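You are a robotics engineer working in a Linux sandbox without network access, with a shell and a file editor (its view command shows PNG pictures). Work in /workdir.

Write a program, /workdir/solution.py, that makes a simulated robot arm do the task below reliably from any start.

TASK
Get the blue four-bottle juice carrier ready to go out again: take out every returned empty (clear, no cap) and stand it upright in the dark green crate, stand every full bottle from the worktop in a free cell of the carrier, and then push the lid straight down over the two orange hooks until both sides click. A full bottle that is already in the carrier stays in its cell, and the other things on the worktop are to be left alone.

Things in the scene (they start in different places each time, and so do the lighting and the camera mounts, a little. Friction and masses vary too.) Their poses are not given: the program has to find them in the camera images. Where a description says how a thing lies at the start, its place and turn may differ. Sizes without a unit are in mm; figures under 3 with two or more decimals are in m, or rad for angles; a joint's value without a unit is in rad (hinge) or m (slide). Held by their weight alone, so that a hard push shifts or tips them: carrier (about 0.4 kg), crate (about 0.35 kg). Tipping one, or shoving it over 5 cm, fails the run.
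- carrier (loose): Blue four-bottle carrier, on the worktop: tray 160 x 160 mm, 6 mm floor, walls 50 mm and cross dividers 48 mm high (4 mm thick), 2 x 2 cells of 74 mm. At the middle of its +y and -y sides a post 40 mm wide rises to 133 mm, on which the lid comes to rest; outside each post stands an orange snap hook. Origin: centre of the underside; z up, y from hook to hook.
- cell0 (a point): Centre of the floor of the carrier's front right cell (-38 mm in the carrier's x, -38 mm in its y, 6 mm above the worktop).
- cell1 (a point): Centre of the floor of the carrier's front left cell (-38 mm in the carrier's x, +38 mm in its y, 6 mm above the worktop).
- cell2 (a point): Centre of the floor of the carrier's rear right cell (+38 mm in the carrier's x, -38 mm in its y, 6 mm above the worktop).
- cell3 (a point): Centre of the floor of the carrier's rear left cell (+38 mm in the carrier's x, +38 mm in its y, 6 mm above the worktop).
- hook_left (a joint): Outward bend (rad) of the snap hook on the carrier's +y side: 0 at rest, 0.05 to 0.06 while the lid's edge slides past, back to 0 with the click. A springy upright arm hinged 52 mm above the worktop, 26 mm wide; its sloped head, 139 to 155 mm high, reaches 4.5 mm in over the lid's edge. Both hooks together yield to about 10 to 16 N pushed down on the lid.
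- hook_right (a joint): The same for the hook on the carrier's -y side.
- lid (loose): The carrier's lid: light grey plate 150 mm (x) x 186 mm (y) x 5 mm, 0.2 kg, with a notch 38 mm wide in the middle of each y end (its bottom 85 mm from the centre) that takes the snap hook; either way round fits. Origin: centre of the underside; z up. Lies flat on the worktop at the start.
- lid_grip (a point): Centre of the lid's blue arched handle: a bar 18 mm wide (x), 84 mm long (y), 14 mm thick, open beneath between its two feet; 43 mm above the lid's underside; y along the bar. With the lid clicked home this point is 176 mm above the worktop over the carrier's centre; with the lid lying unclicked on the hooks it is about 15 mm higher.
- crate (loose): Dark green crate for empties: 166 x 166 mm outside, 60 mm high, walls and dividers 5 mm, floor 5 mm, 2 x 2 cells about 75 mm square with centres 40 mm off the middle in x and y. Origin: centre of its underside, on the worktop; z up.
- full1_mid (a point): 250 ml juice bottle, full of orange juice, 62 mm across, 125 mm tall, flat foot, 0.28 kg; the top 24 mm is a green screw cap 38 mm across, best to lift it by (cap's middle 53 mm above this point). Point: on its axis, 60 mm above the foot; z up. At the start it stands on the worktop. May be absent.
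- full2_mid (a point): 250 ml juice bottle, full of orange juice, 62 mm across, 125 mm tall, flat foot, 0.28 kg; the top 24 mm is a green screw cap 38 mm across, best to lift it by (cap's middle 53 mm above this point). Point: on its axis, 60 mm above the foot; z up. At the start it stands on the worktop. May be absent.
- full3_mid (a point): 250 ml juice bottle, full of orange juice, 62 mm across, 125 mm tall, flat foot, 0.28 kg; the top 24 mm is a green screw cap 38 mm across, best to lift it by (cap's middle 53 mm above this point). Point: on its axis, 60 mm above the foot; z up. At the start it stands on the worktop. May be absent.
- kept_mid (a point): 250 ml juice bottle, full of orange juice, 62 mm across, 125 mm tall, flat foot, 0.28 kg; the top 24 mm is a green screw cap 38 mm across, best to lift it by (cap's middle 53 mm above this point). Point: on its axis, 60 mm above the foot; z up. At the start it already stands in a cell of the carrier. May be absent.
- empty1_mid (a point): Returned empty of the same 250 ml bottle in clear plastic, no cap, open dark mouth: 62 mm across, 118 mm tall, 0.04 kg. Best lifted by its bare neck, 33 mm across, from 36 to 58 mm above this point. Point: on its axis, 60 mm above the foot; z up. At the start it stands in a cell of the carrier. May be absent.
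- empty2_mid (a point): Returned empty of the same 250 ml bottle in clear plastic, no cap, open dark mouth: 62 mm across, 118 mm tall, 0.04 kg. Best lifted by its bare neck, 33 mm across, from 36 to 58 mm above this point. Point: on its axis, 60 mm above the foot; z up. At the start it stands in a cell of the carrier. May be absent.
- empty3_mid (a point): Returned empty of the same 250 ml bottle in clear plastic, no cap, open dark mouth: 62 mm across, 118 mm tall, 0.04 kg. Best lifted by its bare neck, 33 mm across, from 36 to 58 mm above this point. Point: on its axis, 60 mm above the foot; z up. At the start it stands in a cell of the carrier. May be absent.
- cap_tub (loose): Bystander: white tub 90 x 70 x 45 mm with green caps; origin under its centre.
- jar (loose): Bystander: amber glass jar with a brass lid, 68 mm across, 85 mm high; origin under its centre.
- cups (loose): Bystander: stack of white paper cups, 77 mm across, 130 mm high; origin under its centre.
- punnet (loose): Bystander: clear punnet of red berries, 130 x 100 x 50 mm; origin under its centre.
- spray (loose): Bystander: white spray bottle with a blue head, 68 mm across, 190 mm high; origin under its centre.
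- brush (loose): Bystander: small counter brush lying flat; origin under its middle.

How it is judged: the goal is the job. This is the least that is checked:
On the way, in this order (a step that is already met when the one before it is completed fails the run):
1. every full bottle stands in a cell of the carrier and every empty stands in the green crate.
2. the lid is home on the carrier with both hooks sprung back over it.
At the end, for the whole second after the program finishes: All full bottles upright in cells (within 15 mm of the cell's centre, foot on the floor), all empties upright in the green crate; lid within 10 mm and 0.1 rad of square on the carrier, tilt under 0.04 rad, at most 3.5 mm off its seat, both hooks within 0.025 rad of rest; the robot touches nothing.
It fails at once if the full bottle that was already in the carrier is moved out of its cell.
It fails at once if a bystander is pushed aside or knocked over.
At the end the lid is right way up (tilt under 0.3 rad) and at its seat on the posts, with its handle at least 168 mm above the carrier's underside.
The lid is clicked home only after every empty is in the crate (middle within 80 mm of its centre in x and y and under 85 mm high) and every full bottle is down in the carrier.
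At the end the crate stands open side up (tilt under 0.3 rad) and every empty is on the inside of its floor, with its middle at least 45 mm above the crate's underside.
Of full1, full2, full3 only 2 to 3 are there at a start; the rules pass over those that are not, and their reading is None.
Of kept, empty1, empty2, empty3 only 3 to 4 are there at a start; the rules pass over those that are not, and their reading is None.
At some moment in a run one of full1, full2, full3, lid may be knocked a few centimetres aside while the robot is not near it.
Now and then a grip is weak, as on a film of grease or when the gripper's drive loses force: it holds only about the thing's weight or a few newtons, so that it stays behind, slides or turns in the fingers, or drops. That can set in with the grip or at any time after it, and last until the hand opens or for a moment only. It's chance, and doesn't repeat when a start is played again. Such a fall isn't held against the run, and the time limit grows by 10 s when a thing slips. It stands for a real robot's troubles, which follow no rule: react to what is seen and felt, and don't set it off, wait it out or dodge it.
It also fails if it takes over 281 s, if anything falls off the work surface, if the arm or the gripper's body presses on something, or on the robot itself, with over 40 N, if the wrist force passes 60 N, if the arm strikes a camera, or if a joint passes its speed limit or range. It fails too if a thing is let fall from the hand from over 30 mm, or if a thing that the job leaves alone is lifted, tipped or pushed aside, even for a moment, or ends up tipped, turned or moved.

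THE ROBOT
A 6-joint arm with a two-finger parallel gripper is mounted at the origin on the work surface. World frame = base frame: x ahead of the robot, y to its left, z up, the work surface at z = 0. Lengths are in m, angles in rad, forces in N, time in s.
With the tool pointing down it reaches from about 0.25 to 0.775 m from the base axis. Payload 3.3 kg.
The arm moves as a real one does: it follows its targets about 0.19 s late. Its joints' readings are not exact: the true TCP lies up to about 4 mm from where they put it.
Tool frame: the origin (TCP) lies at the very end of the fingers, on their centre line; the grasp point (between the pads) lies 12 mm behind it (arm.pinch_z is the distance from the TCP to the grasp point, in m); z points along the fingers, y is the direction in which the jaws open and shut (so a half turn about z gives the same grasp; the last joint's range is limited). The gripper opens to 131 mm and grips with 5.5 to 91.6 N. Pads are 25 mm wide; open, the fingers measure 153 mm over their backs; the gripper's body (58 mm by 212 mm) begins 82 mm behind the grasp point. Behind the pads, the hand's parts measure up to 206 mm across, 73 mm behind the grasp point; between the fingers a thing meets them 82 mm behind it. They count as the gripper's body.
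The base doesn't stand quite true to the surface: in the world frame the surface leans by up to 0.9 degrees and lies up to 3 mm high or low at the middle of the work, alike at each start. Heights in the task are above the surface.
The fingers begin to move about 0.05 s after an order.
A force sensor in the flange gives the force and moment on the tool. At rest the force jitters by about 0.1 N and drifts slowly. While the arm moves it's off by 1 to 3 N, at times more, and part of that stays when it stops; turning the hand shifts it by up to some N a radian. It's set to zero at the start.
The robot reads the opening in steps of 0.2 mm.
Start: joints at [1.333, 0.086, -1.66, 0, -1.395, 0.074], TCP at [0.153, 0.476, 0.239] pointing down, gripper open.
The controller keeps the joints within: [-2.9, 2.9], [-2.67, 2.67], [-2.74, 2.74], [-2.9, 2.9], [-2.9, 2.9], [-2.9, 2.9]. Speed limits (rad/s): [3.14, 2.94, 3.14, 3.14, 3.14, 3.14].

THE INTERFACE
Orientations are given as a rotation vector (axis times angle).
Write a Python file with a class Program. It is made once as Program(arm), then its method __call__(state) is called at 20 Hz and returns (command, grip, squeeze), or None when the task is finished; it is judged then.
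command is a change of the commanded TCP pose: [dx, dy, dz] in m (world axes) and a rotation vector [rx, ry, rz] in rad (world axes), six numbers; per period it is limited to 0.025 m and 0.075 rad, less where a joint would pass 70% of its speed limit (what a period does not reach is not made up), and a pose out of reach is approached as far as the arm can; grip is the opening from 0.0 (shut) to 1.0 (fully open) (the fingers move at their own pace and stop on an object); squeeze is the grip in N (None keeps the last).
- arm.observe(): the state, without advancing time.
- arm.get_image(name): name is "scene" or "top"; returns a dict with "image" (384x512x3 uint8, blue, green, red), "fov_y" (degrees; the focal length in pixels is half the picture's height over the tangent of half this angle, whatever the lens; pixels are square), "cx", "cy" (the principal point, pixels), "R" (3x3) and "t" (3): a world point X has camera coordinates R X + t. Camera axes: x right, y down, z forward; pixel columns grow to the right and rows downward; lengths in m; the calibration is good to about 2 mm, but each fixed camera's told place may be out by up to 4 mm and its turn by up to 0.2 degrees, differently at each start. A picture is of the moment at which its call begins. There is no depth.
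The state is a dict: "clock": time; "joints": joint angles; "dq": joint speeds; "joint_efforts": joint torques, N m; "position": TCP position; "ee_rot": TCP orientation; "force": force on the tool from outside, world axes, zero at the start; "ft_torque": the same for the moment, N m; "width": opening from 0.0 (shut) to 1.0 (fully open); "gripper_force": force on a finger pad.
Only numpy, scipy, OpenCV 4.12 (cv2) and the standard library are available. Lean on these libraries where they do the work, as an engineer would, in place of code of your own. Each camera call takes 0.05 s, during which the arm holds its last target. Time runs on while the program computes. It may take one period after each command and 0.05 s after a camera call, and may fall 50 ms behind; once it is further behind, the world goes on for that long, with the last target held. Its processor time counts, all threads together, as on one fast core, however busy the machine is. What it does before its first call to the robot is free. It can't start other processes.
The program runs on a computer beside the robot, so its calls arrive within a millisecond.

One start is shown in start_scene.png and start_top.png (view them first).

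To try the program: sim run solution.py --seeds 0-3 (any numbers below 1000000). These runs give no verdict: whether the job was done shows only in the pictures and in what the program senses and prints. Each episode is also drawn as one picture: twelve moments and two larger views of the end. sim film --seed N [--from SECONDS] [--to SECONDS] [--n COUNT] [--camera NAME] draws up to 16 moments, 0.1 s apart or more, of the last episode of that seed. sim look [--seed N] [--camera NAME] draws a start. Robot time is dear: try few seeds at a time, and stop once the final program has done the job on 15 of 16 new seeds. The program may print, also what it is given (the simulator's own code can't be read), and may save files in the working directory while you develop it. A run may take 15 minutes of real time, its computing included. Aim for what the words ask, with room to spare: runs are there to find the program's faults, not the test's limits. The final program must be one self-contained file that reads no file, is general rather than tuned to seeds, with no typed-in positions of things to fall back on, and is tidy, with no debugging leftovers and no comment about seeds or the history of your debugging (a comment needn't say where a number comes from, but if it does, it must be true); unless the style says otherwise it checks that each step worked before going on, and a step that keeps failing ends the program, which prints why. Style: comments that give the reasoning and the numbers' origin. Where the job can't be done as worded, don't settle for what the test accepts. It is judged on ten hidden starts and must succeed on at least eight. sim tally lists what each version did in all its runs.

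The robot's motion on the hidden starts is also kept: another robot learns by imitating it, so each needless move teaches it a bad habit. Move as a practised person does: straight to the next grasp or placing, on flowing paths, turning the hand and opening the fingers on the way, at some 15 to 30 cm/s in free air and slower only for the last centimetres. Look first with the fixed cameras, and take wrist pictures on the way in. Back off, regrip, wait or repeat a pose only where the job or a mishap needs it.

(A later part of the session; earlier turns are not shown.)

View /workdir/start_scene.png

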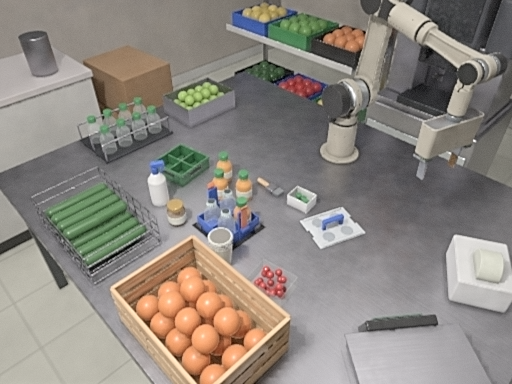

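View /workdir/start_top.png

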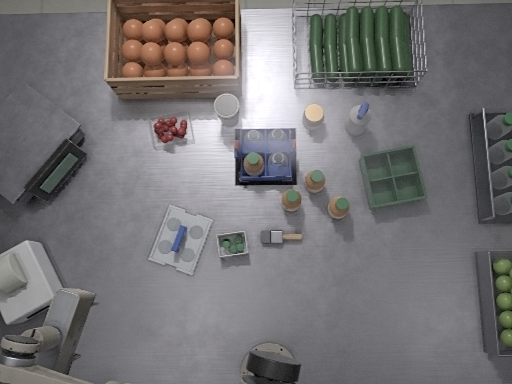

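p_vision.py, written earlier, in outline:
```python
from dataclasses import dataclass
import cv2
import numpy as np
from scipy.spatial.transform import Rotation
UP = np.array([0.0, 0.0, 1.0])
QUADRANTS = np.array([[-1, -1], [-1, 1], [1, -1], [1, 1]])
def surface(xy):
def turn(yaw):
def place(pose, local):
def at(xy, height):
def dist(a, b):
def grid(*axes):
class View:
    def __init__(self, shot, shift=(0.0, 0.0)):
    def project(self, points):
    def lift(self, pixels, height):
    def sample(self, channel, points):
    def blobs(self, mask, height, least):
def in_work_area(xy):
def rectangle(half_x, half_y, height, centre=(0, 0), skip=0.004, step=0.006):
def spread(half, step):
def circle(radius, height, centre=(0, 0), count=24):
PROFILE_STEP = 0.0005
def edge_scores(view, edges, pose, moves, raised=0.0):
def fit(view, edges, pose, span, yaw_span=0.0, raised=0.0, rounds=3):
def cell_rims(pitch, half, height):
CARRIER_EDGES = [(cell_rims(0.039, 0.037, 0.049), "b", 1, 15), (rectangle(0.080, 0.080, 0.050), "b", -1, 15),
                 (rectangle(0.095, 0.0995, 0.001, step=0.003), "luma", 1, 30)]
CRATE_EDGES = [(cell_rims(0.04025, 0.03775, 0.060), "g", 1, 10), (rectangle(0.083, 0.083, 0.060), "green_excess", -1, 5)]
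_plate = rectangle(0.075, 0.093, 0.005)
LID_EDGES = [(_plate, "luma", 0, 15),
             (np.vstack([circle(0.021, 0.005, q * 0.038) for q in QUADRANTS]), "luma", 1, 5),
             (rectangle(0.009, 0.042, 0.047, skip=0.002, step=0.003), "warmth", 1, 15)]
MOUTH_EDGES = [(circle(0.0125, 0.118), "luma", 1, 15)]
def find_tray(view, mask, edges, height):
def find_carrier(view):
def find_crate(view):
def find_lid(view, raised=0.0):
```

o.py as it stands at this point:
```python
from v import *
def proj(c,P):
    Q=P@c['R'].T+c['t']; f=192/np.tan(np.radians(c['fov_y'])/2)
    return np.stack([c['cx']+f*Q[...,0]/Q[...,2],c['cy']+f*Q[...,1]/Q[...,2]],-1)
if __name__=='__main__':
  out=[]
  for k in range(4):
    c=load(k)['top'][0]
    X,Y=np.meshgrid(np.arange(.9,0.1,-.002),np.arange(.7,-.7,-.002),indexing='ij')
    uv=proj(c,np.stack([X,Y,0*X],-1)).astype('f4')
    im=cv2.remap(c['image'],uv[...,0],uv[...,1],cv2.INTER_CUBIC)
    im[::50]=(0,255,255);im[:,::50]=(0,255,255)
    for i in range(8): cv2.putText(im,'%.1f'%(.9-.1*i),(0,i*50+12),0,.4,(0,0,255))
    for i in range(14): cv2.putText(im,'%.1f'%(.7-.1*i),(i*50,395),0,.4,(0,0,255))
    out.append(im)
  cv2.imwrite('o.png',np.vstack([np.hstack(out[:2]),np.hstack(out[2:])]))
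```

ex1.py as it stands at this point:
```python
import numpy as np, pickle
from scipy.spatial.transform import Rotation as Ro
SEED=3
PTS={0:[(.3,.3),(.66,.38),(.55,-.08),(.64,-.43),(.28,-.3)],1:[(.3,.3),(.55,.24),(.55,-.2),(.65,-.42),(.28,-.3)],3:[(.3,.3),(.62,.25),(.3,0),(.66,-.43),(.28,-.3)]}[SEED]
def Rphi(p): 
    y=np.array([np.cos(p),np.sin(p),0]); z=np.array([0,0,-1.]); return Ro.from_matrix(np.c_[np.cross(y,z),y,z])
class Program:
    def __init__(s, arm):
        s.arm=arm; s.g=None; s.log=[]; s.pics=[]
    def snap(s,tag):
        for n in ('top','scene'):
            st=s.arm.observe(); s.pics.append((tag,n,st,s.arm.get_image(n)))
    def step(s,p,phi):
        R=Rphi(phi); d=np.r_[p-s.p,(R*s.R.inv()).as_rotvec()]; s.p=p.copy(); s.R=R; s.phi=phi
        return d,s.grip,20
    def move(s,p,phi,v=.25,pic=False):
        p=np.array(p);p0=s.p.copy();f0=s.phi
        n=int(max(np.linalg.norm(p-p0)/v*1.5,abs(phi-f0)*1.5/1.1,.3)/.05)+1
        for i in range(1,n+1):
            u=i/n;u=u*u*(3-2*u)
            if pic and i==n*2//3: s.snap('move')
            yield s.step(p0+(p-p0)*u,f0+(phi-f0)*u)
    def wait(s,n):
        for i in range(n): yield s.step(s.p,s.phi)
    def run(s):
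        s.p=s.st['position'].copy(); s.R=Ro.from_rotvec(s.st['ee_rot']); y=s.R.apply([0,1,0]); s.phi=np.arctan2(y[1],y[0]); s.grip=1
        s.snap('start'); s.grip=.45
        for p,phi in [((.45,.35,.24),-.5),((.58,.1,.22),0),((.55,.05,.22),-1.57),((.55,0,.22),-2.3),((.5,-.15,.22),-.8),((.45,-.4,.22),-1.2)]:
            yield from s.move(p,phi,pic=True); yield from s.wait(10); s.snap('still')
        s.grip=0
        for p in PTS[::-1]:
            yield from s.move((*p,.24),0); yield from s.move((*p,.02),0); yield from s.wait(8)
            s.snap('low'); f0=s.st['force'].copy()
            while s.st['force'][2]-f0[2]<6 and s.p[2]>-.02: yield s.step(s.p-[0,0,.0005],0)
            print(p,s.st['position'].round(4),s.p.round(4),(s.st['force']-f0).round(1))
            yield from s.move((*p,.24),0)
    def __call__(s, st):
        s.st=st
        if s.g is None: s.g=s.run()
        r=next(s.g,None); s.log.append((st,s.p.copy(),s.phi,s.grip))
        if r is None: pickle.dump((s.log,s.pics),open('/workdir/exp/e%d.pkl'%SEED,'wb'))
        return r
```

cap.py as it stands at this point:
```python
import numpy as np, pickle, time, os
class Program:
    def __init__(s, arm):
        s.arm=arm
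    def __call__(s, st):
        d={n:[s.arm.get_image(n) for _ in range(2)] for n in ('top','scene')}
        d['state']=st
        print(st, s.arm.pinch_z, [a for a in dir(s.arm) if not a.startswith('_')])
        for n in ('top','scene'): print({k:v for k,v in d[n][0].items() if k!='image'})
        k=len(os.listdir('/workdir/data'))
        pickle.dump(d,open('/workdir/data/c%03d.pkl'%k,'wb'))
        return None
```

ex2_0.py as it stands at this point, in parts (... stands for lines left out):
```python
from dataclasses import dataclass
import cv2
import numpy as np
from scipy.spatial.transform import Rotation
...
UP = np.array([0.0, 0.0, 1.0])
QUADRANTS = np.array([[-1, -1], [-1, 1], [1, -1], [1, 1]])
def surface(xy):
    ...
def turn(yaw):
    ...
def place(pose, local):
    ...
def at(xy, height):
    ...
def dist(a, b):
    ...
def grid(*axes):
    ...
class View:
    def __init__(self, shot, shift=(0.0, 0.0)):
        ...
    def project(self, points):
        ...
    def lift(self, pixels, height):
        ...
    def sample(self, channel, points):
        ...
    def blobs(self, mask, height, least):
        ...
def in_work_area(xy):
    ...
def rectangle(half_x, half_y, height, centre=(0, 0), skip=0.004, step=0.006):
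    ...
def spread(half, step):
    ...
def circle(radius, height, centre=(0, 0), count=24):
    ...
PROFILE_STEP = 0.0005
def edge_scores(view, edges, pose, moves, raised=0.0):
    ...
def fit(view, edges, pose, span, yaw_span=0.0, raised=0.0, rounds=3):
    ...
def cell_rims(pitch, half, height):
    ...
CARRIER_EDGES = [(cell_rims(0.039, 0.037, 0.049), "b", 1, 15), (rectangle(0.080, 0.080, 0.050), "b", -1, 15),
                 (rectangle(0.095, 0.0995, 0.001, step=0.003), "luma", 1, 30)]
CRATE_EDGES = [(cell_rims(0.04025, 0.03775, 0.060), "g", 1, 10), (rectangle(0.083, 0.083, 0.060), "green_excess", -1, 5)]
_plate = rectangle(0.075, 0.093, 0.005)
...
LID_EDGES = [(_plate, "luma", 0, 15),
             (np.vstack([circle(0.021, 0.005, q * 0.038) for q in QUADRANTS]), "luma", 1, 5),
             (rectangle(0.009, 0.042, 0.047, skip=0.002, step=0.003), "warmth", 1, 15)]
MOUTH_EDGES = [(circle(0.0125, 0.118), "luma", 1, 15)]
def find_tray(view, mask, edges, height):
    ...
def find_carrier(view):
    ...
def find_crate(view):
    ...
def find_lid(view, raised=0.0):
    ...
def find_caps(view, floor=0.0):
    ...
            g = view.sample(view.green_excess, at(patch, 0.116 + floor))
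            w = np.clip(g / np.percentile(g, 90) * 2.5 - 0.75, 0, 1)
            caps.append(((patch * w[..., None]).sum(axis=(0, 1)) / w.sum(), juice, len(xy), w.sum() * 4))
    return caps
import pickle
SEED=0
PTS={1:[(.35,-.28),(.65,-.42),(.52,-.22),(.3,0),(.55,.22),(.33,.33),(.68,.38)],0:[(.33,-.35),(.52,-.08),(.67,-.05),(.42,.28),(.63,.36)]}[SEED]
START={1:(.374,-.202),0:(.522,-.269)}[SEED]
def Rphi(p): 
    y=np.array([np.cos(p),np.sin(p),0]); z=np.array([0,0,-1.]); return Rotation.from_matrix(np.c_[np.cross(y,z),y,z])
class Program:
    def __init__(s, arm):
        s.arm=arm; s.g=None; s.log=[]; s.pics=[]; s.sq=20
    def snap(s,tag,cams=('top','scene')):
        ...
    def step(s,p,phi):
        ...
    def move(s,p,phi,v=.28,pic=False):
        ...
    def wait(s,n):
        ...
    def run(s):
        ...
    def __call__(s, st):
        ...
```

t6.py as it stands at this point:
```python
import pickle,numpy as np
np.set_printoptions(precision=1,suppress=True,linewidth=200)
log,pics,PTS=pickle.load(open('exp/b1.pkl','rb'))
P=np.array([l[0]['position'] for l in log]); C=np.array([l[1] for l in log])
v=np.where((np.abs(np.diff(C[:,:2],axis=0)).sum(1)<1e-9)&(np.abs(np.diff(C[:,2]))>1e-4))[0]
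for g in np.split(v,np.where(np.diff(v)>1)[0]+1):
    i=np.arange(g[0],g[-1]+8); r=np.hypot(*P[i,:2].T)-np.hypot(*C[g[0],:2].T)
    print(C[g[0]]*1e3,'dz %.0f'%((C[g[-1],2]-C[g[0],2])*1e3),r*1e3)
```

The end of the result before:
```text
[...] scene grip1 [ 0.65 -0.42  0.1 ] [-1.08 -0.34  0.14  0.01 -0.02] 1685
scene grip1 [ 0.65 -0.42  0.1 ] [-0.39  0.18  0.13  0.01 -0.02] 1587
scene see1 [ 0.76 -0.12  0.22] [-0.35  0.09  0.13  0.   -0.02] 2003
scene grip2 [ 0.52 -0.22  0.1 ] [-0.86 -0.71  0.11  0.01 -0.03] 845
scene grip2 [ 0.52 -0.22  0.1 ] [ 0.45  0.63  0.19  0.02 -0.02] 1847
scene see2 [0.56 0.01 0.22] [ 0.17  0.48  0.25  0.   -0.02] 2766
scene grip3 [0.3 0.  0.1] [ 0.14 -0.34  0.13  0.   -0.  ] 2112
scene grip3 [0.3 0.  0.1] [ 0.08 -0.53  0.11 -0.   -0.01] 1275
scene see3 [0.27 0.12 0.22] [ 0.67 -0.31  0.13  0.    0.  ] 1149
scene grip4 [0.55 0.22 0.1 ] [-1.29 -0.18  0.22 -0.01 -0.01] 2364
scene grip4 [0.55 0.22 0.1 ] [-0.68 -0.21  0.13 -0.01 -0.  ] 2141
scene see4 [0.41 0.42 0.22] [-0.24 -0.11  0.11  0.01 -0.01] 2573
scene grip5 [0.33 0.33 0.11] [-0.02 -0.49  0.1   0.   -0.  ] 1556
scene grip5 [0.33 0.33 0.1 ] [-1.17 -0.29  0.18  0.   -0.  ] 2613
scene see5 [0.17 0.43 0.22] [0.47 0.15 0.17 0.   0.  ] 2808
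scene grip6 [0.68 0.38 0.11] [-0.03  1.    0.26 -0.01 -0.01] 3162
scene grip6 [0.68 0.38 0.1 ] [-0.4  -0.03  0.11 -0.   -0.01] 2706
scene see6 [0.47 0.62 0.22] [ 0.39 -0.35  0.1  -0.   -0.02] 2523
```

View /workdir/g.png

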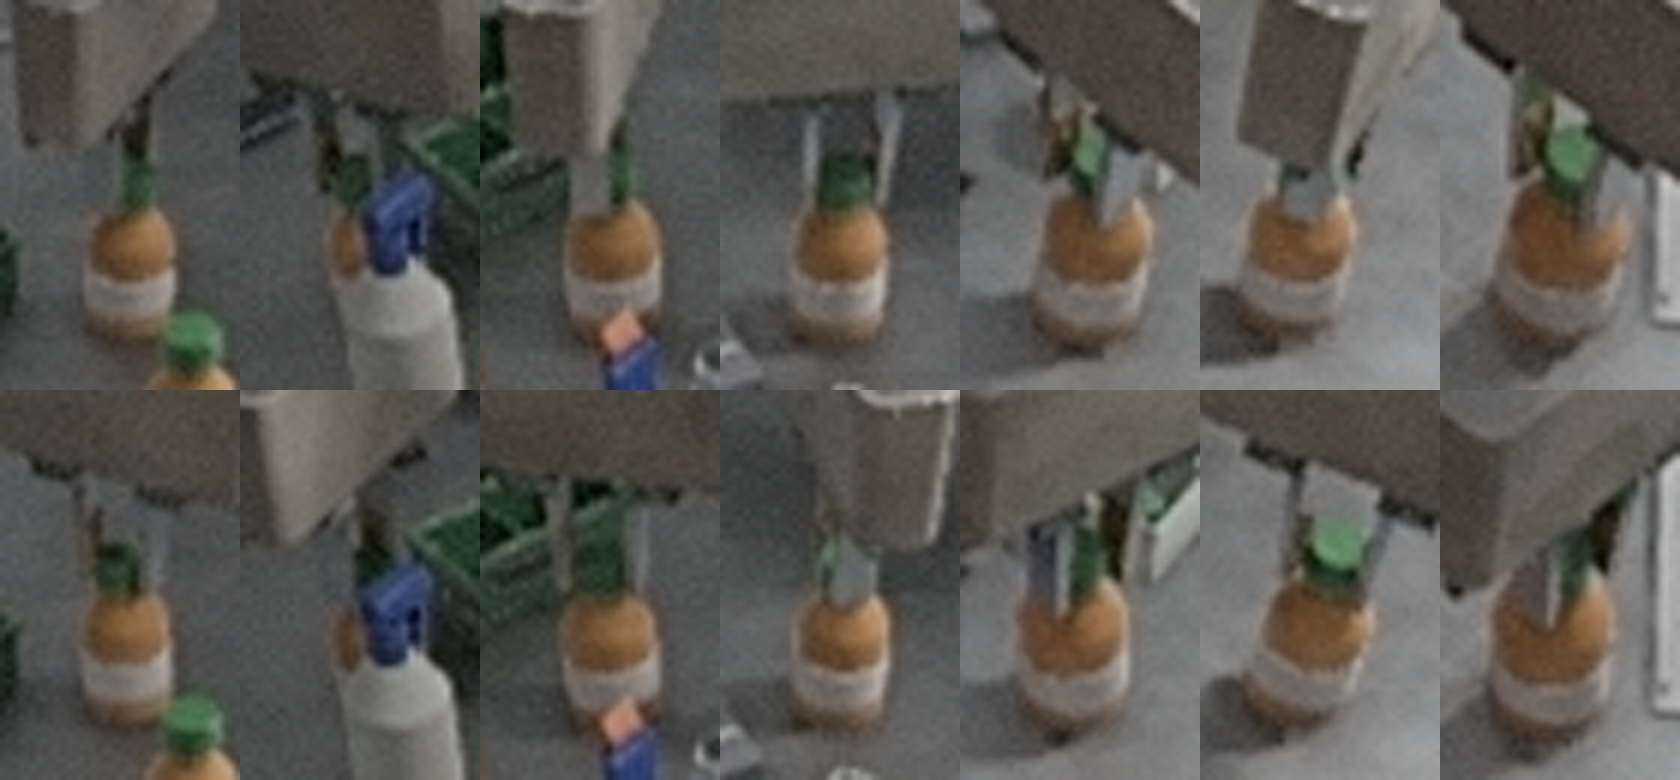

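```bash
cd /workdir; cat > h1.py <<'E'
from p_vision import *
import pickle
np.set_printoptions(precision=1,suppress=True,linewidth=200)
def rounded(a,b,r,h):
    o=[rectangle(a,b,h,skip=r,step=.004)]
    o=[o[0][o[0][:,3]!=0],np.repeat(o[0][o[0][:,3]==0],2,0)]
    for q in QUADRANTS:
        c=circle(r,h,q*[a-r,b-r],16); o.append(c[(c[:,3:]*q>.1).all(1)])
    return np.vstack(o)
def arm_hulls(view,st):
    p=st['position']; q=st['joints'][0]; axes=np.array([[np.cos(q),np.sin(q),0],[-np.sin(q),np.cos(q),0],UP])
    boxes=[((-.033,.033),(-.033,.033),(.2,.34)),((-.045,.045),(-.015,.17),(.33,.42)),((-.25,0),(.045,.09),(.35,.42))]
    return [cv2.convexHull(view.project(p+grid(*b).reshape(-1,3)@axes).astype('f4')) for b in boxes]
def hand_edges(view,st,g):
    ins,h,hs,hb,a,b=g
    y=Rotation.from_rotvec(st['ee_rot']).apply([0,1,0]); pose=np.r_[st['position'][:2],np.arctan2(y[1],y[0])-np.pi/2]; raised=st['position'][2]-surface(pose[:2])
    mask=np.zeros((384,512),'u1')
    for hl in arm_hulls(view,st): cv2.fillConvexPoly(mask,hl.round().astype('i4'),255)
    inner=rounded(a-ins,b-ins,.012-ins,h); out=rounded(a,b,.012,hs)
    front=np.sum((out[:,3:]@turn(pose[2]).T)*(view.eye[:2]-place(pose,out[:,:2])),1)>0; out[front,2]=hb
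    vis=lambda o:o[view.sample(mask,at(place(pose,o[:,:2]),o[:,2]+raised))==0]
    inner,out=vis(inner),vis(out)
    return [(inner,'warmth',1,4),(out,'warmth',-1,4),(inner,'luma',0,15),(out,'luma',0,15)],pose,raised,mask
def frames(name,files=('e0','e1','e3','b0','b1')):
    for f in files:
        pics=pickle.load(open('exp/%s.pkl'%f,'rb'))[1]
        for t,n,st,c in pics:
            if n==name and st['position'][0]>.25: yield int(f[1]),t,st,View(c)
if __name__=='__main__':
    F=list(frames('top')); ims=[]
    for s,t,st,v in F[::len(F)//24][:24]:
        E,pose,raised,mask=hand_edges(v,st,(.004,.196,.193,.0935,.029,.106))
        p,sc=fit(v,E,pose,.015,0,raised); 
        im=cv2.cvtColor(cv2.resize(v.luma*1.2,None,fx=2.5,fy=2.5,interpolation=2).clip(0,255).astype('u1'),8); im[...,0]|=cv2.resize(mask,None,fx=2.5,fy=2.5)//3
        for o,*_ in E[:2]:
            for q in (v.project(at(place(p,o[:,:2]),o[:,2]+raised))+.5)*2.5-.5: cv2.circle(im,tuple((q*16).round().astype(int)),6,(0,0,255),-1,cv2.LINE_AA,4)
        u,w=(v.project(st['position']+[0,0,.2])*2.5).astype(int)+200; ims.append(cv2.copyMakeBorder(im,200,200,200,200,0)[w-150:w+150,u-150:u+150])
    cv2.imwrite('g.png',np.vstack([np.hstack(ims[i:i+6]) for i in range(0,24,6)]))
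    g=np.array([.004,.196,.193,.0935,.029,.106])
    for name in ('scene','top'):
      F=list(frames(name))[::2]
      def total(g):
        return np.mean([fit(v,*hand_edges(v,st,g)[:2],.015,0,st['position'][2]-surface(st['position'][:2]))[1] for s,t,st,v in F])
      for i,ds in enumerate([(-.002,-.001,0,.001,.002)]+[(-.006,-.003,0,.003,.006)]*3+[(-.002,-.001,0,.001,.002)]*2):
        sc=[total(g+np.eye(6)[i]*d) for d in ds]; g[i]+=ds[np.argmax(sc)]; print(name,i,np.array(sc)*1e3,g*1e3)
E
time python3 h1.py
```

View /workdir/g.png

```text
scene 0 [304.7 304.1 305.5 306.8 306.1] [  5.  196.  193.   93.5  29.  106. ]
scene 1 [292.9 298.1 306.8 300.8 287.3] [  5.  196.  193.   93.5  29.  106. ]
scene 2 [290.5 304.8 306.8 304.8 310.1] [  5.  196.  199.   93.5  29.  106. ]
scene 3 [290.9 302.7 310.1 306.6 298.6] [  5.  196.  199.   93.5  29.  106. ]
scene 4 [304.6 309.  310.1 305.  300.4] [  5.  196.  199.   93.5  29.  106. ]
scene 5 [308.9 310.2 310.1 308.5 307.8] [  5.  196.  199.   93.5  29.  105. ]
top 0 [306.1 306.6 300.7 291.5 281.9] [  4.  196.  199.   93.5  29.  105. ]
top 1 [311.9 311.  306.6 300.1 292.9] [  4.  190.  199.   93.5  29.  105. ]
top 2 [312.3 313.2 311.9 309.9 307.6] [  4.  190.  196.   93.5  29.  105. ]
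top 3 [306.8 310.6 313.2 315.  315.2] [  4.  190.  196.   99.5  29.  105. ]
top 4 [298.5 308.3 315.2 311.4 306.9] [  4.  190.  196.   99.5  29.  105. ]
top 5 [311.6 312.9 315.2 315.9 314.3] [  4.  190.  196.   99.5  29.  106. ]

real	0m31.343s
user	0m29.188s
sys	0m2.594s
```

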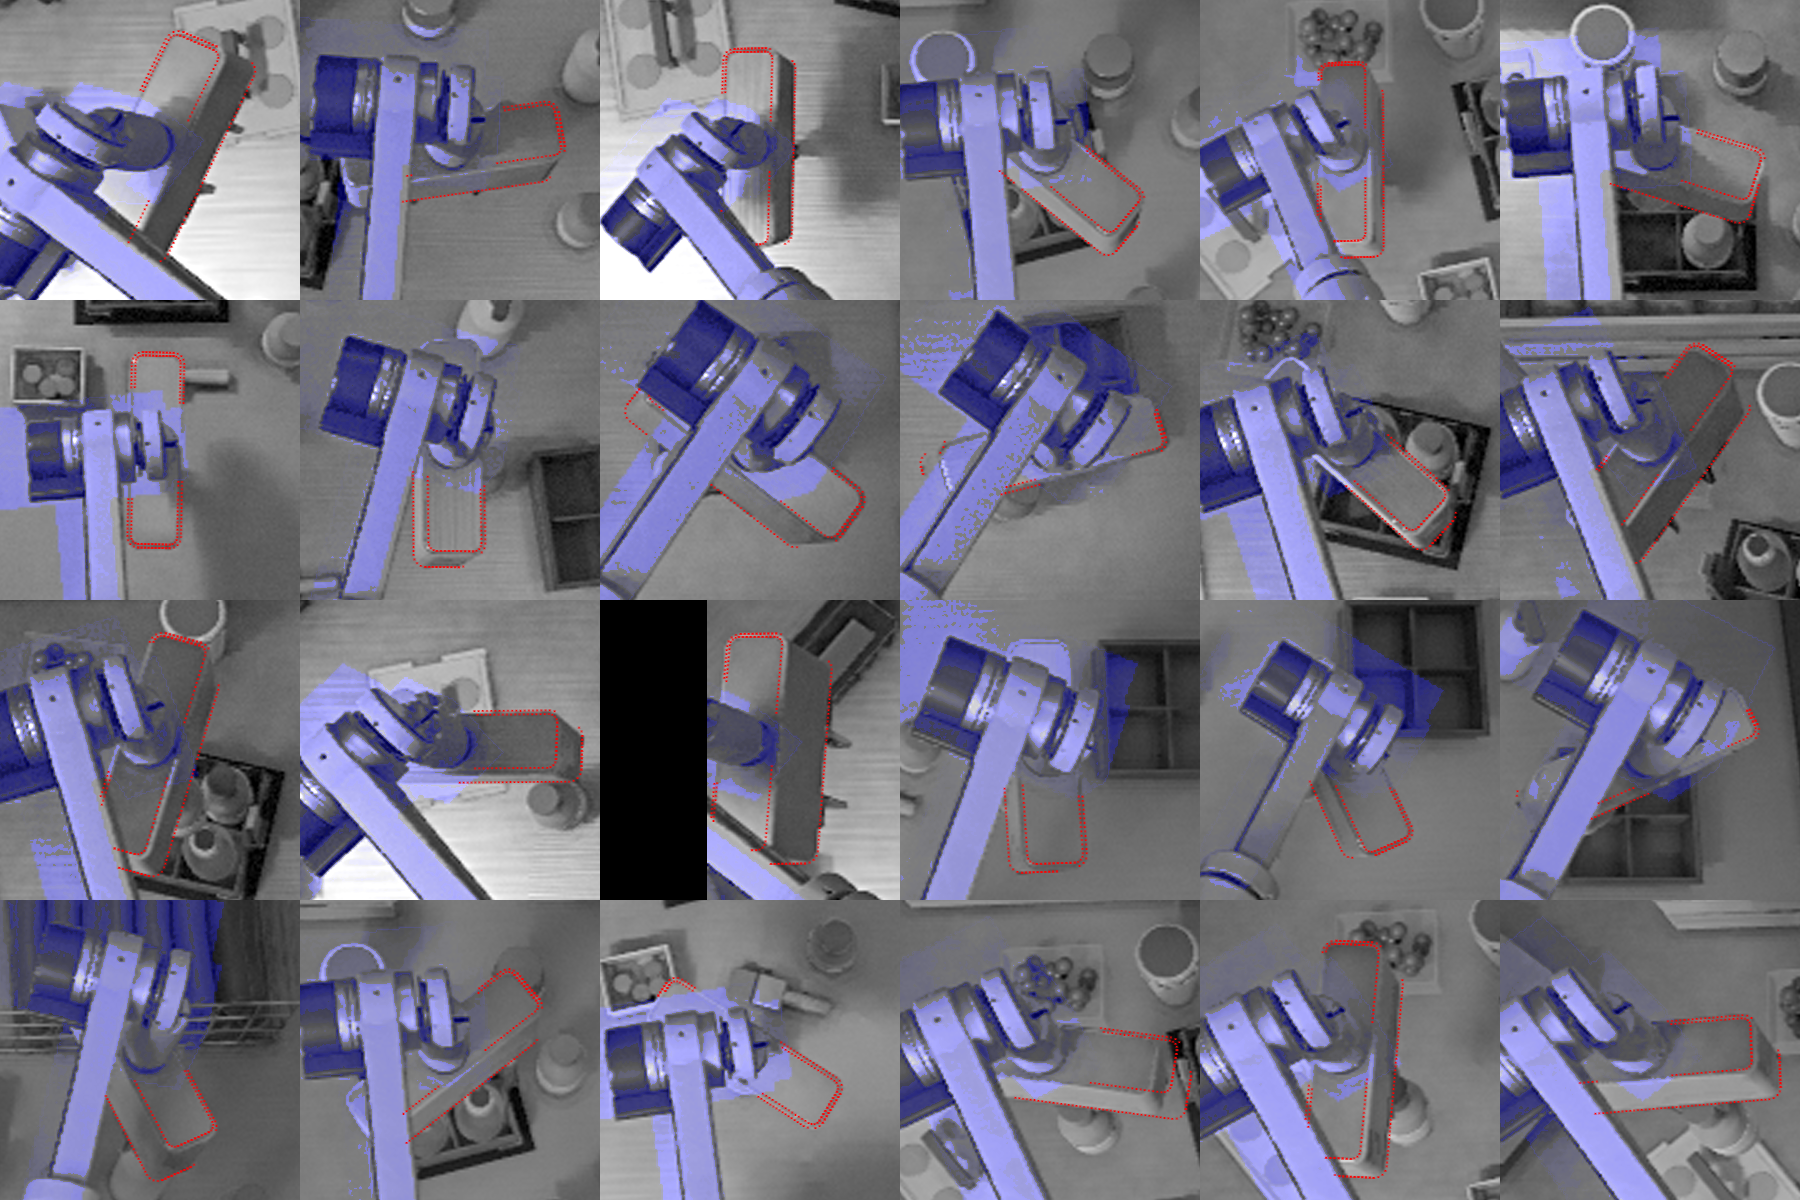

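```bash
cd /workdir; cat > h2.py <<'E'
from h1 import *
from scipy.optimize import least_squares
import matplotlib
E
cat > h2.py <<'E'
from h1 import *
from scipy.optimize import least_squares
g=(.0035,.196,.195,.0945,.029,.106)
for name in ('top','scene'):
    D=[]
    for s,t,st,v in frames(name):
        E,pose,raised,_=hand_edges(v,st,g); p,sc=fit(v,E,pose,.018,0,raised); D.append([s,*pose,raised,*(p-pose)[:2]*1e3,sc,len(E[0][0]),st['joints'][0]])
    D=np.array(D); np.save('exp/h_%s.npy'%name,D); S=(D[:,:1]==[0,1,3])*1.
    x,y=D[:,1]-.55,D[:,2]; th=np.arctan2(D[:,2],D[:,1]); er=np.c_[np.cos(th),np.sin(th)]; et=np.c_[-er[:,1],er[:,0]]
    for nm,A in [('const',S),('lin',np.c_[S,x,y]),('lin+z+yaw',np.c_[S,x,y,D[:,4]-.15,np.cos(D[:,3]),np.sin(D[:,3]),y*y])]:
        for c in (5,6):
            r=least_squares(lambda w:A@w-D[:,c],np.zeros(A.shape[1]),loss='soft_l1'); print(name,nm,'xy'[c-5],r.x,'mad',round(np.median(np.abs(r.fun))*1.48,2),'p95',np.percentile(np.abs(r.fun),95).round(1))
    print(len(D))
E
python3 h2.py
```

```text
top const x [8.  0.9 4.9] mad 1.93 p95 4.5
top const y [ 0.2  5.9 -3.1] mad 4.27 p95 6.6
top lin x [8.4 1.6 5.4 8.2 2.7] mad 1.32 p95 3.8
top lin y [ 0.2  6.1 -3.5 -4.  10.7] mad 1.4 p95 4.3
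top lin+z+yaw x [ 8.7  1.8  5.8  8.1  3.4  3.2 -0.1  0.3 -5.7] mad 1.33 p95 3.8
top lin+z+yaw y [ 0.7  6.5 -3.1 -4.2 11.3 -4.1  0.   0.7  0.2] mad 1.38 p95 4.0
193
scene const x [-12.    0.4  -6.9] mad 4.16 p95 6.4
scene const y [-9.4  0.1 -6.5] mad 3.37 p95 5.8
scene lin x [-11.4   1.9  -6.3   9.8  -5.9] mad 3.39 p95 6.8
scene lin y [-9.5 -0.8 -6.5  0.9  5.6] mad 3.18 p95 5.8
scene lin+z+yaw x [-12.3   0.9  -7.4   9.2  -6.2   4.6  -1.   -0.9  -0.6] mad 3.42 p95 6.4
scene lin+z+yaw y [-9.8 -1.1 -7.1  0.9  4.8  6.9 -0.  -0.1  3.6] mad 2.89 p95 5.6
86
```

```bash
cd /workdir; python3 - <<'E'
s=open('ex2.tpl').read()
a=s.index("        s.snap('start')"); b=s.index("    def __call__")
s=s[:a]+'''        s.snap('start'); s.grip=.45; s.sq=25
        v=View(s.pics[0][3]); lid=find_lid(v)[0]; car=find_carrier(v)[0]
        def rob(p): x,y=p[0]-.55,p[1]; return p[:2]-np.array([8.4+8.2*x+2.7*y,.2-4*x+10.7*y])*1e-3
        cur=rob(lid); phi=lid[2]+.06; print(lid,car)
        def pick(cur,phi):
            for _ in range(3):
                yield from s.move(at(cur,.15),phi,pic=True); yield from s.move(at(cur,.031),phi); yield from s.wait(8); s.grip=0; yield from s.wait(8)
                yield from s.move(at(cur,.2),phi); print('w',s.st['width']*131)
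                if s.st['width']>.1: break
                s.grip=.45
        for k,(p,ph) in enumerate(PTS):
            yield from pick(cur,phi); phi=ph
            yield from s.move(at(p,.2),phi,pic=True); yield from s.move(at(p,.032),phi); yield from s.wait(8); s.snap('grip%d'%k)
            s.grip=.45; yield from s.wait(6); yield from s.move(at(p,.2),phi)
            yield from s.move(at(np.array(p)@turn(-.6),.2),phi); yield from s.wait(2); s.snap('see%d'%k)
            L=find_lid(View(s.pics[-2][3]))[0]; y=s.pics[-4][2]['position'][:2]
            print(k,p,phi,'seen-robot',((L[:2]-y)*1e3).round(1),'model resid in hand frame',((rob(L)-y)@turn(phi)*1e3).round(1),'yaw',round((L[2]-phi+1.57)%np.pi-1.57,3))
            cur=rob(L); phi=phi+(L[2]-phi+1.57)%np.pi-1.57
        yield from pick(cur,phi); c=rob(car); phi=(car[2]+1.57)%np.pi-1.57
        yield from s.move(at(c,.21),phi); yield from s.move(at(c,.19),phi); yield from s.wait(8); s.snap('over'); f0=s.st['force'].copy(); t0=s.st['ft_torque'].copy()
        while s.st['force'][2]-f0[2]<24 and s.p[2]>.155:
            yield s.step(s.p-[0,0,.0005 if s.p[2]>.167 else .00015],phi)
            print('%.1f %.1f'%(s.st['position'][2]*1e3,s.p[2]*1e3),(s.st['force']-f0).round(1),(s.st['ft_torque']-t0).round(2))
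        s.grip=.45; yield from s.wait(6); yield from s.move(at(c,.25),phi); yield from s.move((.4,.4,.25),phi); s.snap('end')
'''+s[b:]
a=s.index("PTS=");b=s.index("START=")
s=s[:a]+"PTS=[((.58,.42),0),((.58,.42),-1.57),((.51,-.1),-1.57),((.51,-.1),0),((.27,-.36),0),((.27,-.36),-1.57)]\n"+s[b:]
s=s.replace('exp/b%d','exp/l%d').replace('@S','0')
open('ex3.py','w').write(open('p_vision.py').read()+s)
E
sim run ex3.py --seeds 0
```

```text
seed 0: stopped at 32.67 s: the force at the wrist passed 60 N (32.67 s)
  peaks (forces smoothed over 0.04 s; joint_speed as a share of its limit): {'wrist_N': 64.36, 'joint_speed': 0.45}
  printed:
    [ 0.45606893  0.45962199 -1.39363345] [ 0.56123209  0.13548673 -0.24638478]
    w 17.920376581796006
    0 (0.58, 0.42) 0 seen-robot [7.1 3. ] model resid in hand frame [-2.8 -1.6] yaw -0.003
    w 17.920376581796006
    1 (0.58, 0.42) -1.57 seen-robot [9.8 1.8] model resid in hand frame [ 2.7 -0.1] yaw 0.002
    w 17.920376581796006
seed 0 drawn, picture: /workdir/pics/film_24_0.png
1 run
```

```bash
cd /workdir; sim film --seed 0 --from 30.5 --to 32.7 --n 6
```

View /workdir/pics/film_24_0.png

```text
picture: /workdir/pics/part_0_0.png
```

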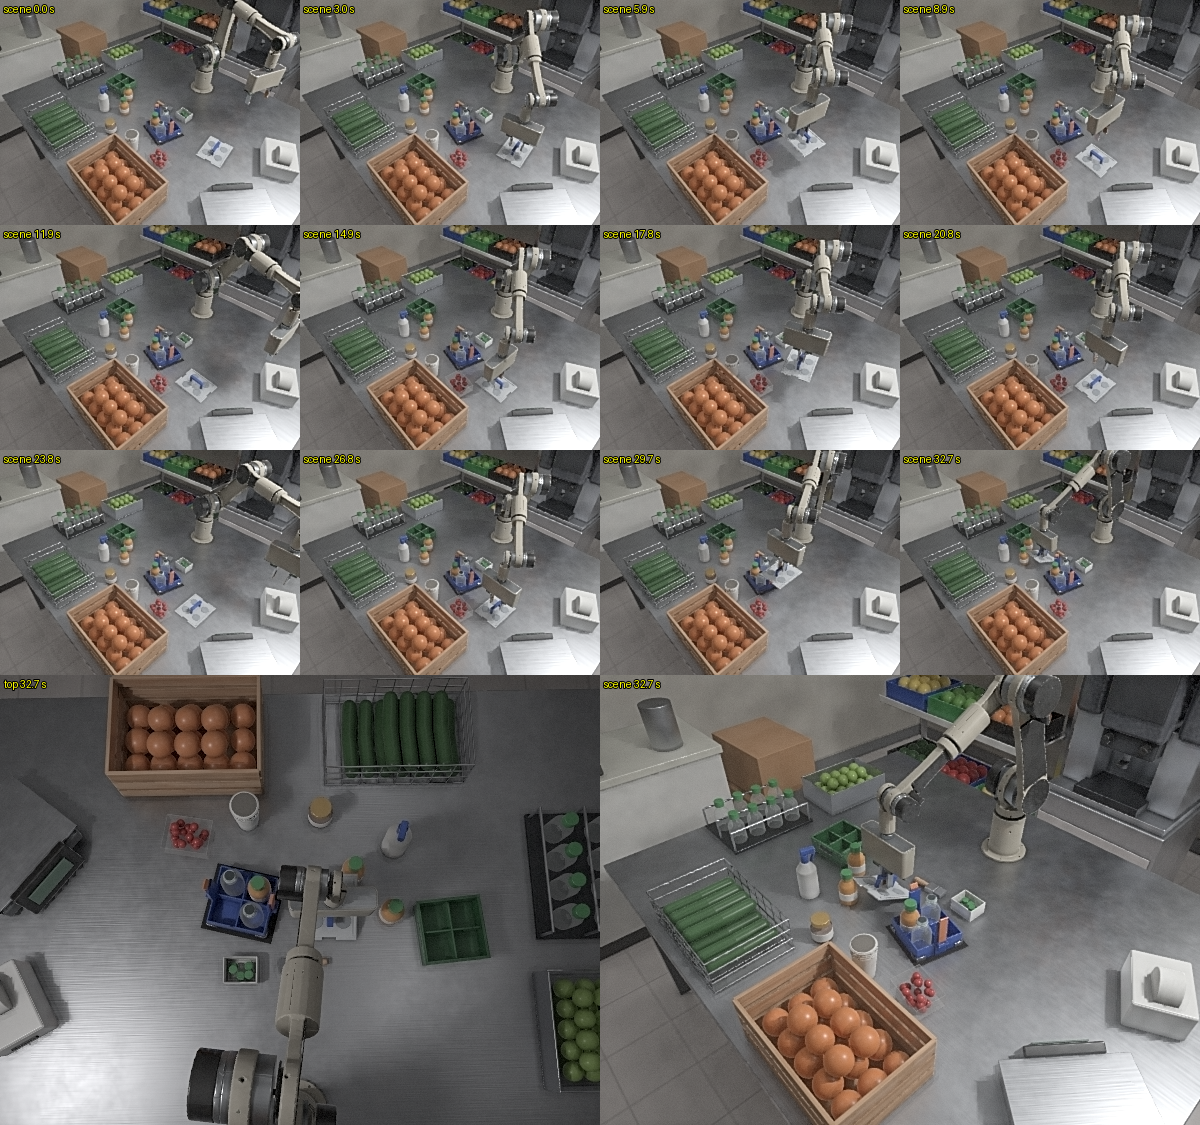

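```bash
cd /workdir; python3 - <<'E'
s=open('ex3.py').read()
s=s.replace("SEED=0","SEED=5").replace("START={1:(.374,-.202),0:(.522,-.269)}[SEED]","")
a=s.index("PTS=");b=s.index("\n",a)
s=s[:a]+"PTS=[((.3,-.38),-1.57),((.3,-.38),0),((.55,-.45),0),((.55,-.45),-1.57),((.25,.26),-1.57),((.25,.26),0),((.56,.2),0),((.56,.2),-1.57)]"+s[b:]
s=s.replace("def rob(p): x,y=p[0]-.55,p[1]; return p[:2]-np.array([8.4+8.2*x+2.7*y,.2-4*x+10.7*y])*1e-3","off=np.array([.004,0])\n        def rob(p): return p[:2]-off")
s=s.replace("            cur=rob(L);","            u=turn(phi)[:,0]; off+=u*((rob(L)-y)@u); print('   off',off.round(4))\n            cur=rob(L);")
s=s.replace("        r=next(s.g,None);","        r=next(s.g,None) if np.linalg.norm(st['force'])<45 else None;")
open('ex3.py','w').write(s)
E
sim run ex3.py --seeds 5
```

```text
seed 5: ran (61.82 s)
  peaks (forces smoothed over 0.04 s; joint_speed as a share of its limit): {'wrist_N': 90.9, 'joint_speed': 0.39}
  printed:
    [ 0.3698069  -0.26293475 -1.27582322] [ 0.57944955 -0.07443383 -0.11156996]
    w 18.1051227321238
    0 (0.3, -0.38) -1.57 seen-robot [ 2.  -0.1] model resid in hand frame [ 0.1 -2. ] yaw -0.024
       off [ 0.004  -0.0001]
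    w 17.920376581796006
    1 (0.3, -0.38) 0 seen-robot [-1.1  5. ] model resid in hand frame [-5.1  5.2] yaw 0.0
       off [-0.0011 -0.0001]
    w 17.920376581796006
    2 (0.55, -0.45) 0 seen-robot [-1.8 -0.6] model resid in hand frame [-0.7 -0.5] yaw 0.003
       off [-0.0018 -0.0001]
    w 17.920376581796006
    3 (0.55, -0.45) -1.57 seen-robot [-1.2 -0.8] model resid in hand frame [0.6 0.6] yaw 0.002
       off [-0.0018 -0.0008]
    w 17.920376581796006
    4 (0.25, 0.26) -1.57 seen-robot [ 18.8 -36.2] model resid in hand frame [35.4 20.6] yaw -0.002
       off [-0.0018 -0.0362]
seed 5 drawn, picture: /workdir/pics/film_25_5.png
1 run
```

```bash
cd /workdir; cat > t9.py <<'E'
from p_vision import *
import pickle
np.set_printoptions(precision=1,suppress=True,linewidth=200)
log,pics,PTS=pickle.load(open('exp/l5.pkl','rb'))
ims=[]
for t,n,st,c in pics:
    if n=='top' and t[:3] in('see',):
        v=View(c); L=find_lid(v); print(t,st['clock'],L[0]*1e3,L[1])
        ims.append(c['image'])
cv2.imwrite('g.png',np.hstack(ims[-3:]))
for st,p,phi,g in log[-12:]: print('%.2f'%st['clock'],st['position']*1e3,p*1e3,st['force'],round(st['width']*131,1),round(st['gripper_force'],1),g)
E
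python3 t9.py
```

View /workdir/g.png

```text
see0 12.25 [  302.9  -380.4 -1594.2] 0.54064846
see1 22.9 [  299.1  -375.8 -3141.3] 0.52146804
see2 33.75 [  548.8  -450.8 -3139. ] 0.58746076
see3 45.95 [  549.3  -451.2 -1567.8] 0.5857892
see4 59.55 [  269.7   224.9 -1571.8] 0.52124286
61.25 [267.7 262.2 150.4] [271.5 261.1 124.1] [ 4.  -2.6  0.9] 58.9 0.0 0.45
61.30 [270.1 262.9 148.8] [271.5 261.1 111.7] [ 4.  -1.9  1.4] 58.9 0.0 0.45
61.35 [272.3 264.3 145.4] [271.5 261.1  98.3] [ 3.1 -1.4  2.5] 58.9 0.0 0.45
61.40 [273.5 265.1 139.1] [271.5 261.1  84.6] [ 5.2 -1.4  2.8] 58.9 0.0 0.45
61.45 [273.8 265.1 130.1] [271.5 261.1  71.2] [ 2.8 -0.8  1.1] 58.9 0.0 0.45
61.50 [273.9 265.  119.2] [271.5 261.1  58.8] [ 3.  -1.6  0.6] 58.9 0.0 0.45
61.55 [273.9 264.8 107.1] [271.5 261.1  48. ] [ 3.9 -2.1  1.7] 58.9 0.0 0.45
61.60 [273.8 264.6  94.5] [271.5 261.1  39.5] [ 3.2 -1.   2.9] 58.9 0.0 0.45
61.65 [273.6 264.4  81.8] [271.5 261.1  33.9] [ 4.4 -1.7  0.8] 58.9 0.0 0.45
61.70 [273.4 264.1  69.8] [271.5 261.1  31.9] [ 2.5 -2.2 -0.3] 58.9 0.0 0.45
61.75 [273.  263.7  59. ] [271.5 261.1  31.9] [ 2.6 -1.  -0.4] 58.9 0.0 0.45
61.80 [272.7 263.1  50.3] [271.5 261.1  31.9] [-11.4   5.6 112.5] 58.9 75.5 0.45
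```

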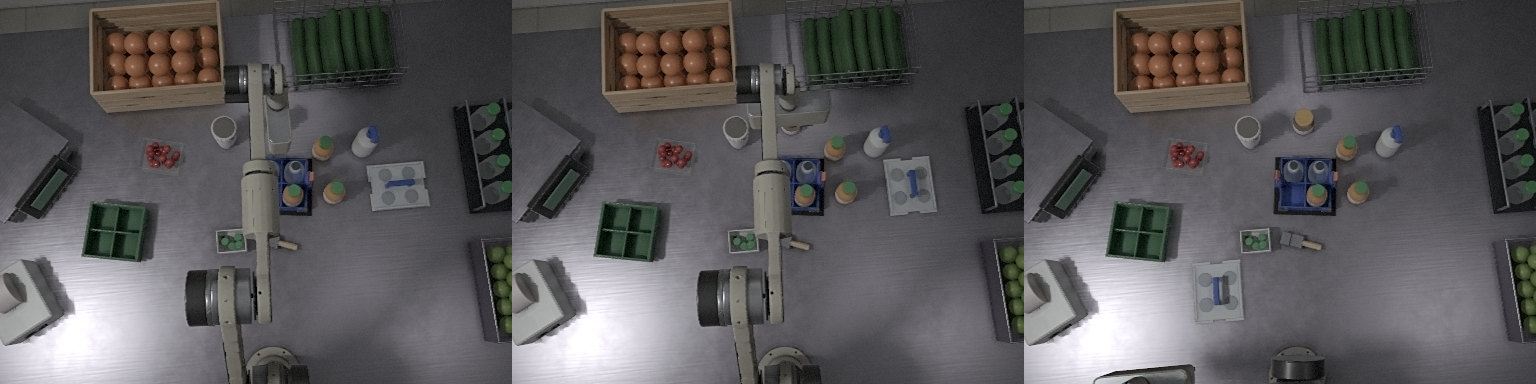

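```bash
cd /workdir; cat > h3.py <<'E'
from h1 import *
g=(.0035,.196,.195,.0945,.029,.106)
R=[]
for s,t,st,v in frames('top',('l5',)):
    E,pose,raised,_=hand_edges(v,st,g); p,sc=fit(v,E,pose,.018,0,raised); x,y=pose[0]-.55,pose[1]; d=(p-pose)[:2]*1e3
    R.append(d-[8.2*x+2.7*y,-4*x+10.7*y])
    if t!='move': print(t,pose[:2]*1e3,round(raised,2),round(pose[2],1),d,R[-1],round(sc,2))
print(np.median(R,0),len(R))
E
python3 h3.py
```

```text
grip0 [ 300.9 -380.3] 0.03 -3.1 [ 0.  -4.4] [ 3.1 -1.3] 0.25
see0 [ 458.7 -148.3] 0.2 -3.1 [ 1.6 -4. ] [ 2.7 -2.8] 0.3
grip1 [ 300.2 -380.8] 0.03 -1.6 [-3.6 -2.4] [-0.5  0.7] 0.34
see1 [ 458.8 -148. ] 0.2 -1.6 [ 3.6 -1.2] [4.7 0. ] 0.33
grip2 [ 550.7 -450.2] 0.03 -1.6 [ 3.6 -1.6] [4.8 3.2] 0.28
see2 [706.8 -64.1] 0.2 -1.6 [ 2.4 -2. ] [ 1.3 -0.7] 0.35
grip3 [ 550.5 -450.4] 0.03 -3.1 [-0.8 -2.8] [0.4 2. ] 0.32
see3 [706.8 -64. ] 0.2 -3.1 [ 4.  -1.6] [ 2.9 -0.3] 0.25
grip4 [250.9 261.1] 0.03 -3.1 [1.6 4.8] [3.3 0.8] 0.26
[ 2.9 -0.3] 60
```

```bash
cd /workdir; sed -i 's/g=(.0035,.196,.195,.0945,.029,.106)/g=(.0035,.206,.205,.1045,.029,.106)/; s/==\[0,1,3\]/==[0,1,3,5]/; s/frames(name)/frames(name,("e0","e1","e3","b0","b1","l5"))/' h2.py; python3 h2.py
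cat > k.py <<'E'
import pickle,numpy as np
from o import proj
import cv2
np.set_printoptions(precision=4,suppress=True)
L=sum([pickle.load(open('exp/%s.pkl'%f,'rb'))[0] for f in ('e0','b1')],[])
Q=np.array([l[0]['joints'] for l in L]);P=np.array([l[0]['position'] for l in L]); ok=np.abs(np.array([l[0]['dq'] for l in L])).max(1)<.01; Q,P=Q[ok],P[ok]
r=P[:,0]*np.cos(Q[:,0])+P[:,1]*np.sin(Q[:,0]); t=-P[:,0]*np.sin(Q[:,0])+P[:,1]*np.cos(Q[:,0]); print(t.mean(),t.std())
f=Q[:,1]-Q[:,2]; A=np.c_[f*0+1,np.sin(Q[:,1]),np.cos(Q[:,1]),np.sin(f),np.cos(f)]
for y in (r,P[:,2]): w=np.linalg.lstsq(A,y,rcond=None)[0]; print(w,(A@w-y).std())
pics=pickle.load(open('exp/b1.pkl','rb'))[1]
ims=[]
for t,n,st,c in pics:
    if n=='scene' and t in('see1','grip2','see2'): print(t,st['clock'],st['position']); ims.append(cv2.resize(c['image'][110:240,150:290],None,fx=3,fy=3,interpolation=2))
cv2.imwrite('g.png',np.hstack(ims))
E
python3 k.py
```

View /workdir/g.png

```text
top const x [ 5.7 -1.   2.9  0.1] mad 1.41 p95 3.7
top const y [ 0.7  6.6 -2.7 -0.8] mad 1.6 p95 3.7
top lin x [ 5.7 -0.9  2.9  0.5  0.1  1.6] mad 1.43 p95 3.4
top lin y [ 0.6  6.5 -2.9 -0.2 -1.9  2.5] mad 1.39 p95 3.6
top lin+z+yaw x [ 6.6 -0.1  3.9  1.8 -0.9  2.2  2.9  0.7  0.8 -6.4] mad 1.3 p95 3.4
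top lin+z+yaw y [ 0.6  6.5 -2.8 -0.3 -1.8  2.7 -2.6 -0.2  0.3  2.3] mad 1.37 p95 3.6
253
scene const x [-6.4  8.5  3.8  0.5] mad 2.0 p95 7.0
scene const y [-2.1  6.9  0.2 -3.5] mad 2.56 p95 5.9
scene lin x [-6.3  8.9  4.2  1.   5.1  1.6] mad 1.99 p95 7.2
scene lin y [-1.8  7.2  0.5 -3.8  2.1 -2.2] mad 2.42 p95 5.2
scene lin+z+yaw x [-7.6  7.8  3.1  0.3  3.1  2.1  5.5 -1.3 -0.2  0.3] mad 1.64 p95 7.8
scene lin+z+yaw y [-1.6  7.6  1.1 -3.5  2.2 -2.2  4.5  0.7  0.8  6.2] mad 2.29 p95 6.0
95
-0.036922826311510906 0.0002463144954583899
[-0.0026  0.3916 -0.0003  0.4752 -0.0012] 0.0003018681275563495
[-0.0693 -0.0001  0.3917  0.0001  0.4722] 3.287282405261074e-05
see1 30.0 [ 0.7644 -0.1197  0.2195]
grip2 37.1 [ 0.5207 -0.2199  0.1027]
grip2 40.15 [ 0.52   -0.2195  0.1007]
see2 42.7 [0.564  0.01   0.2203]
```

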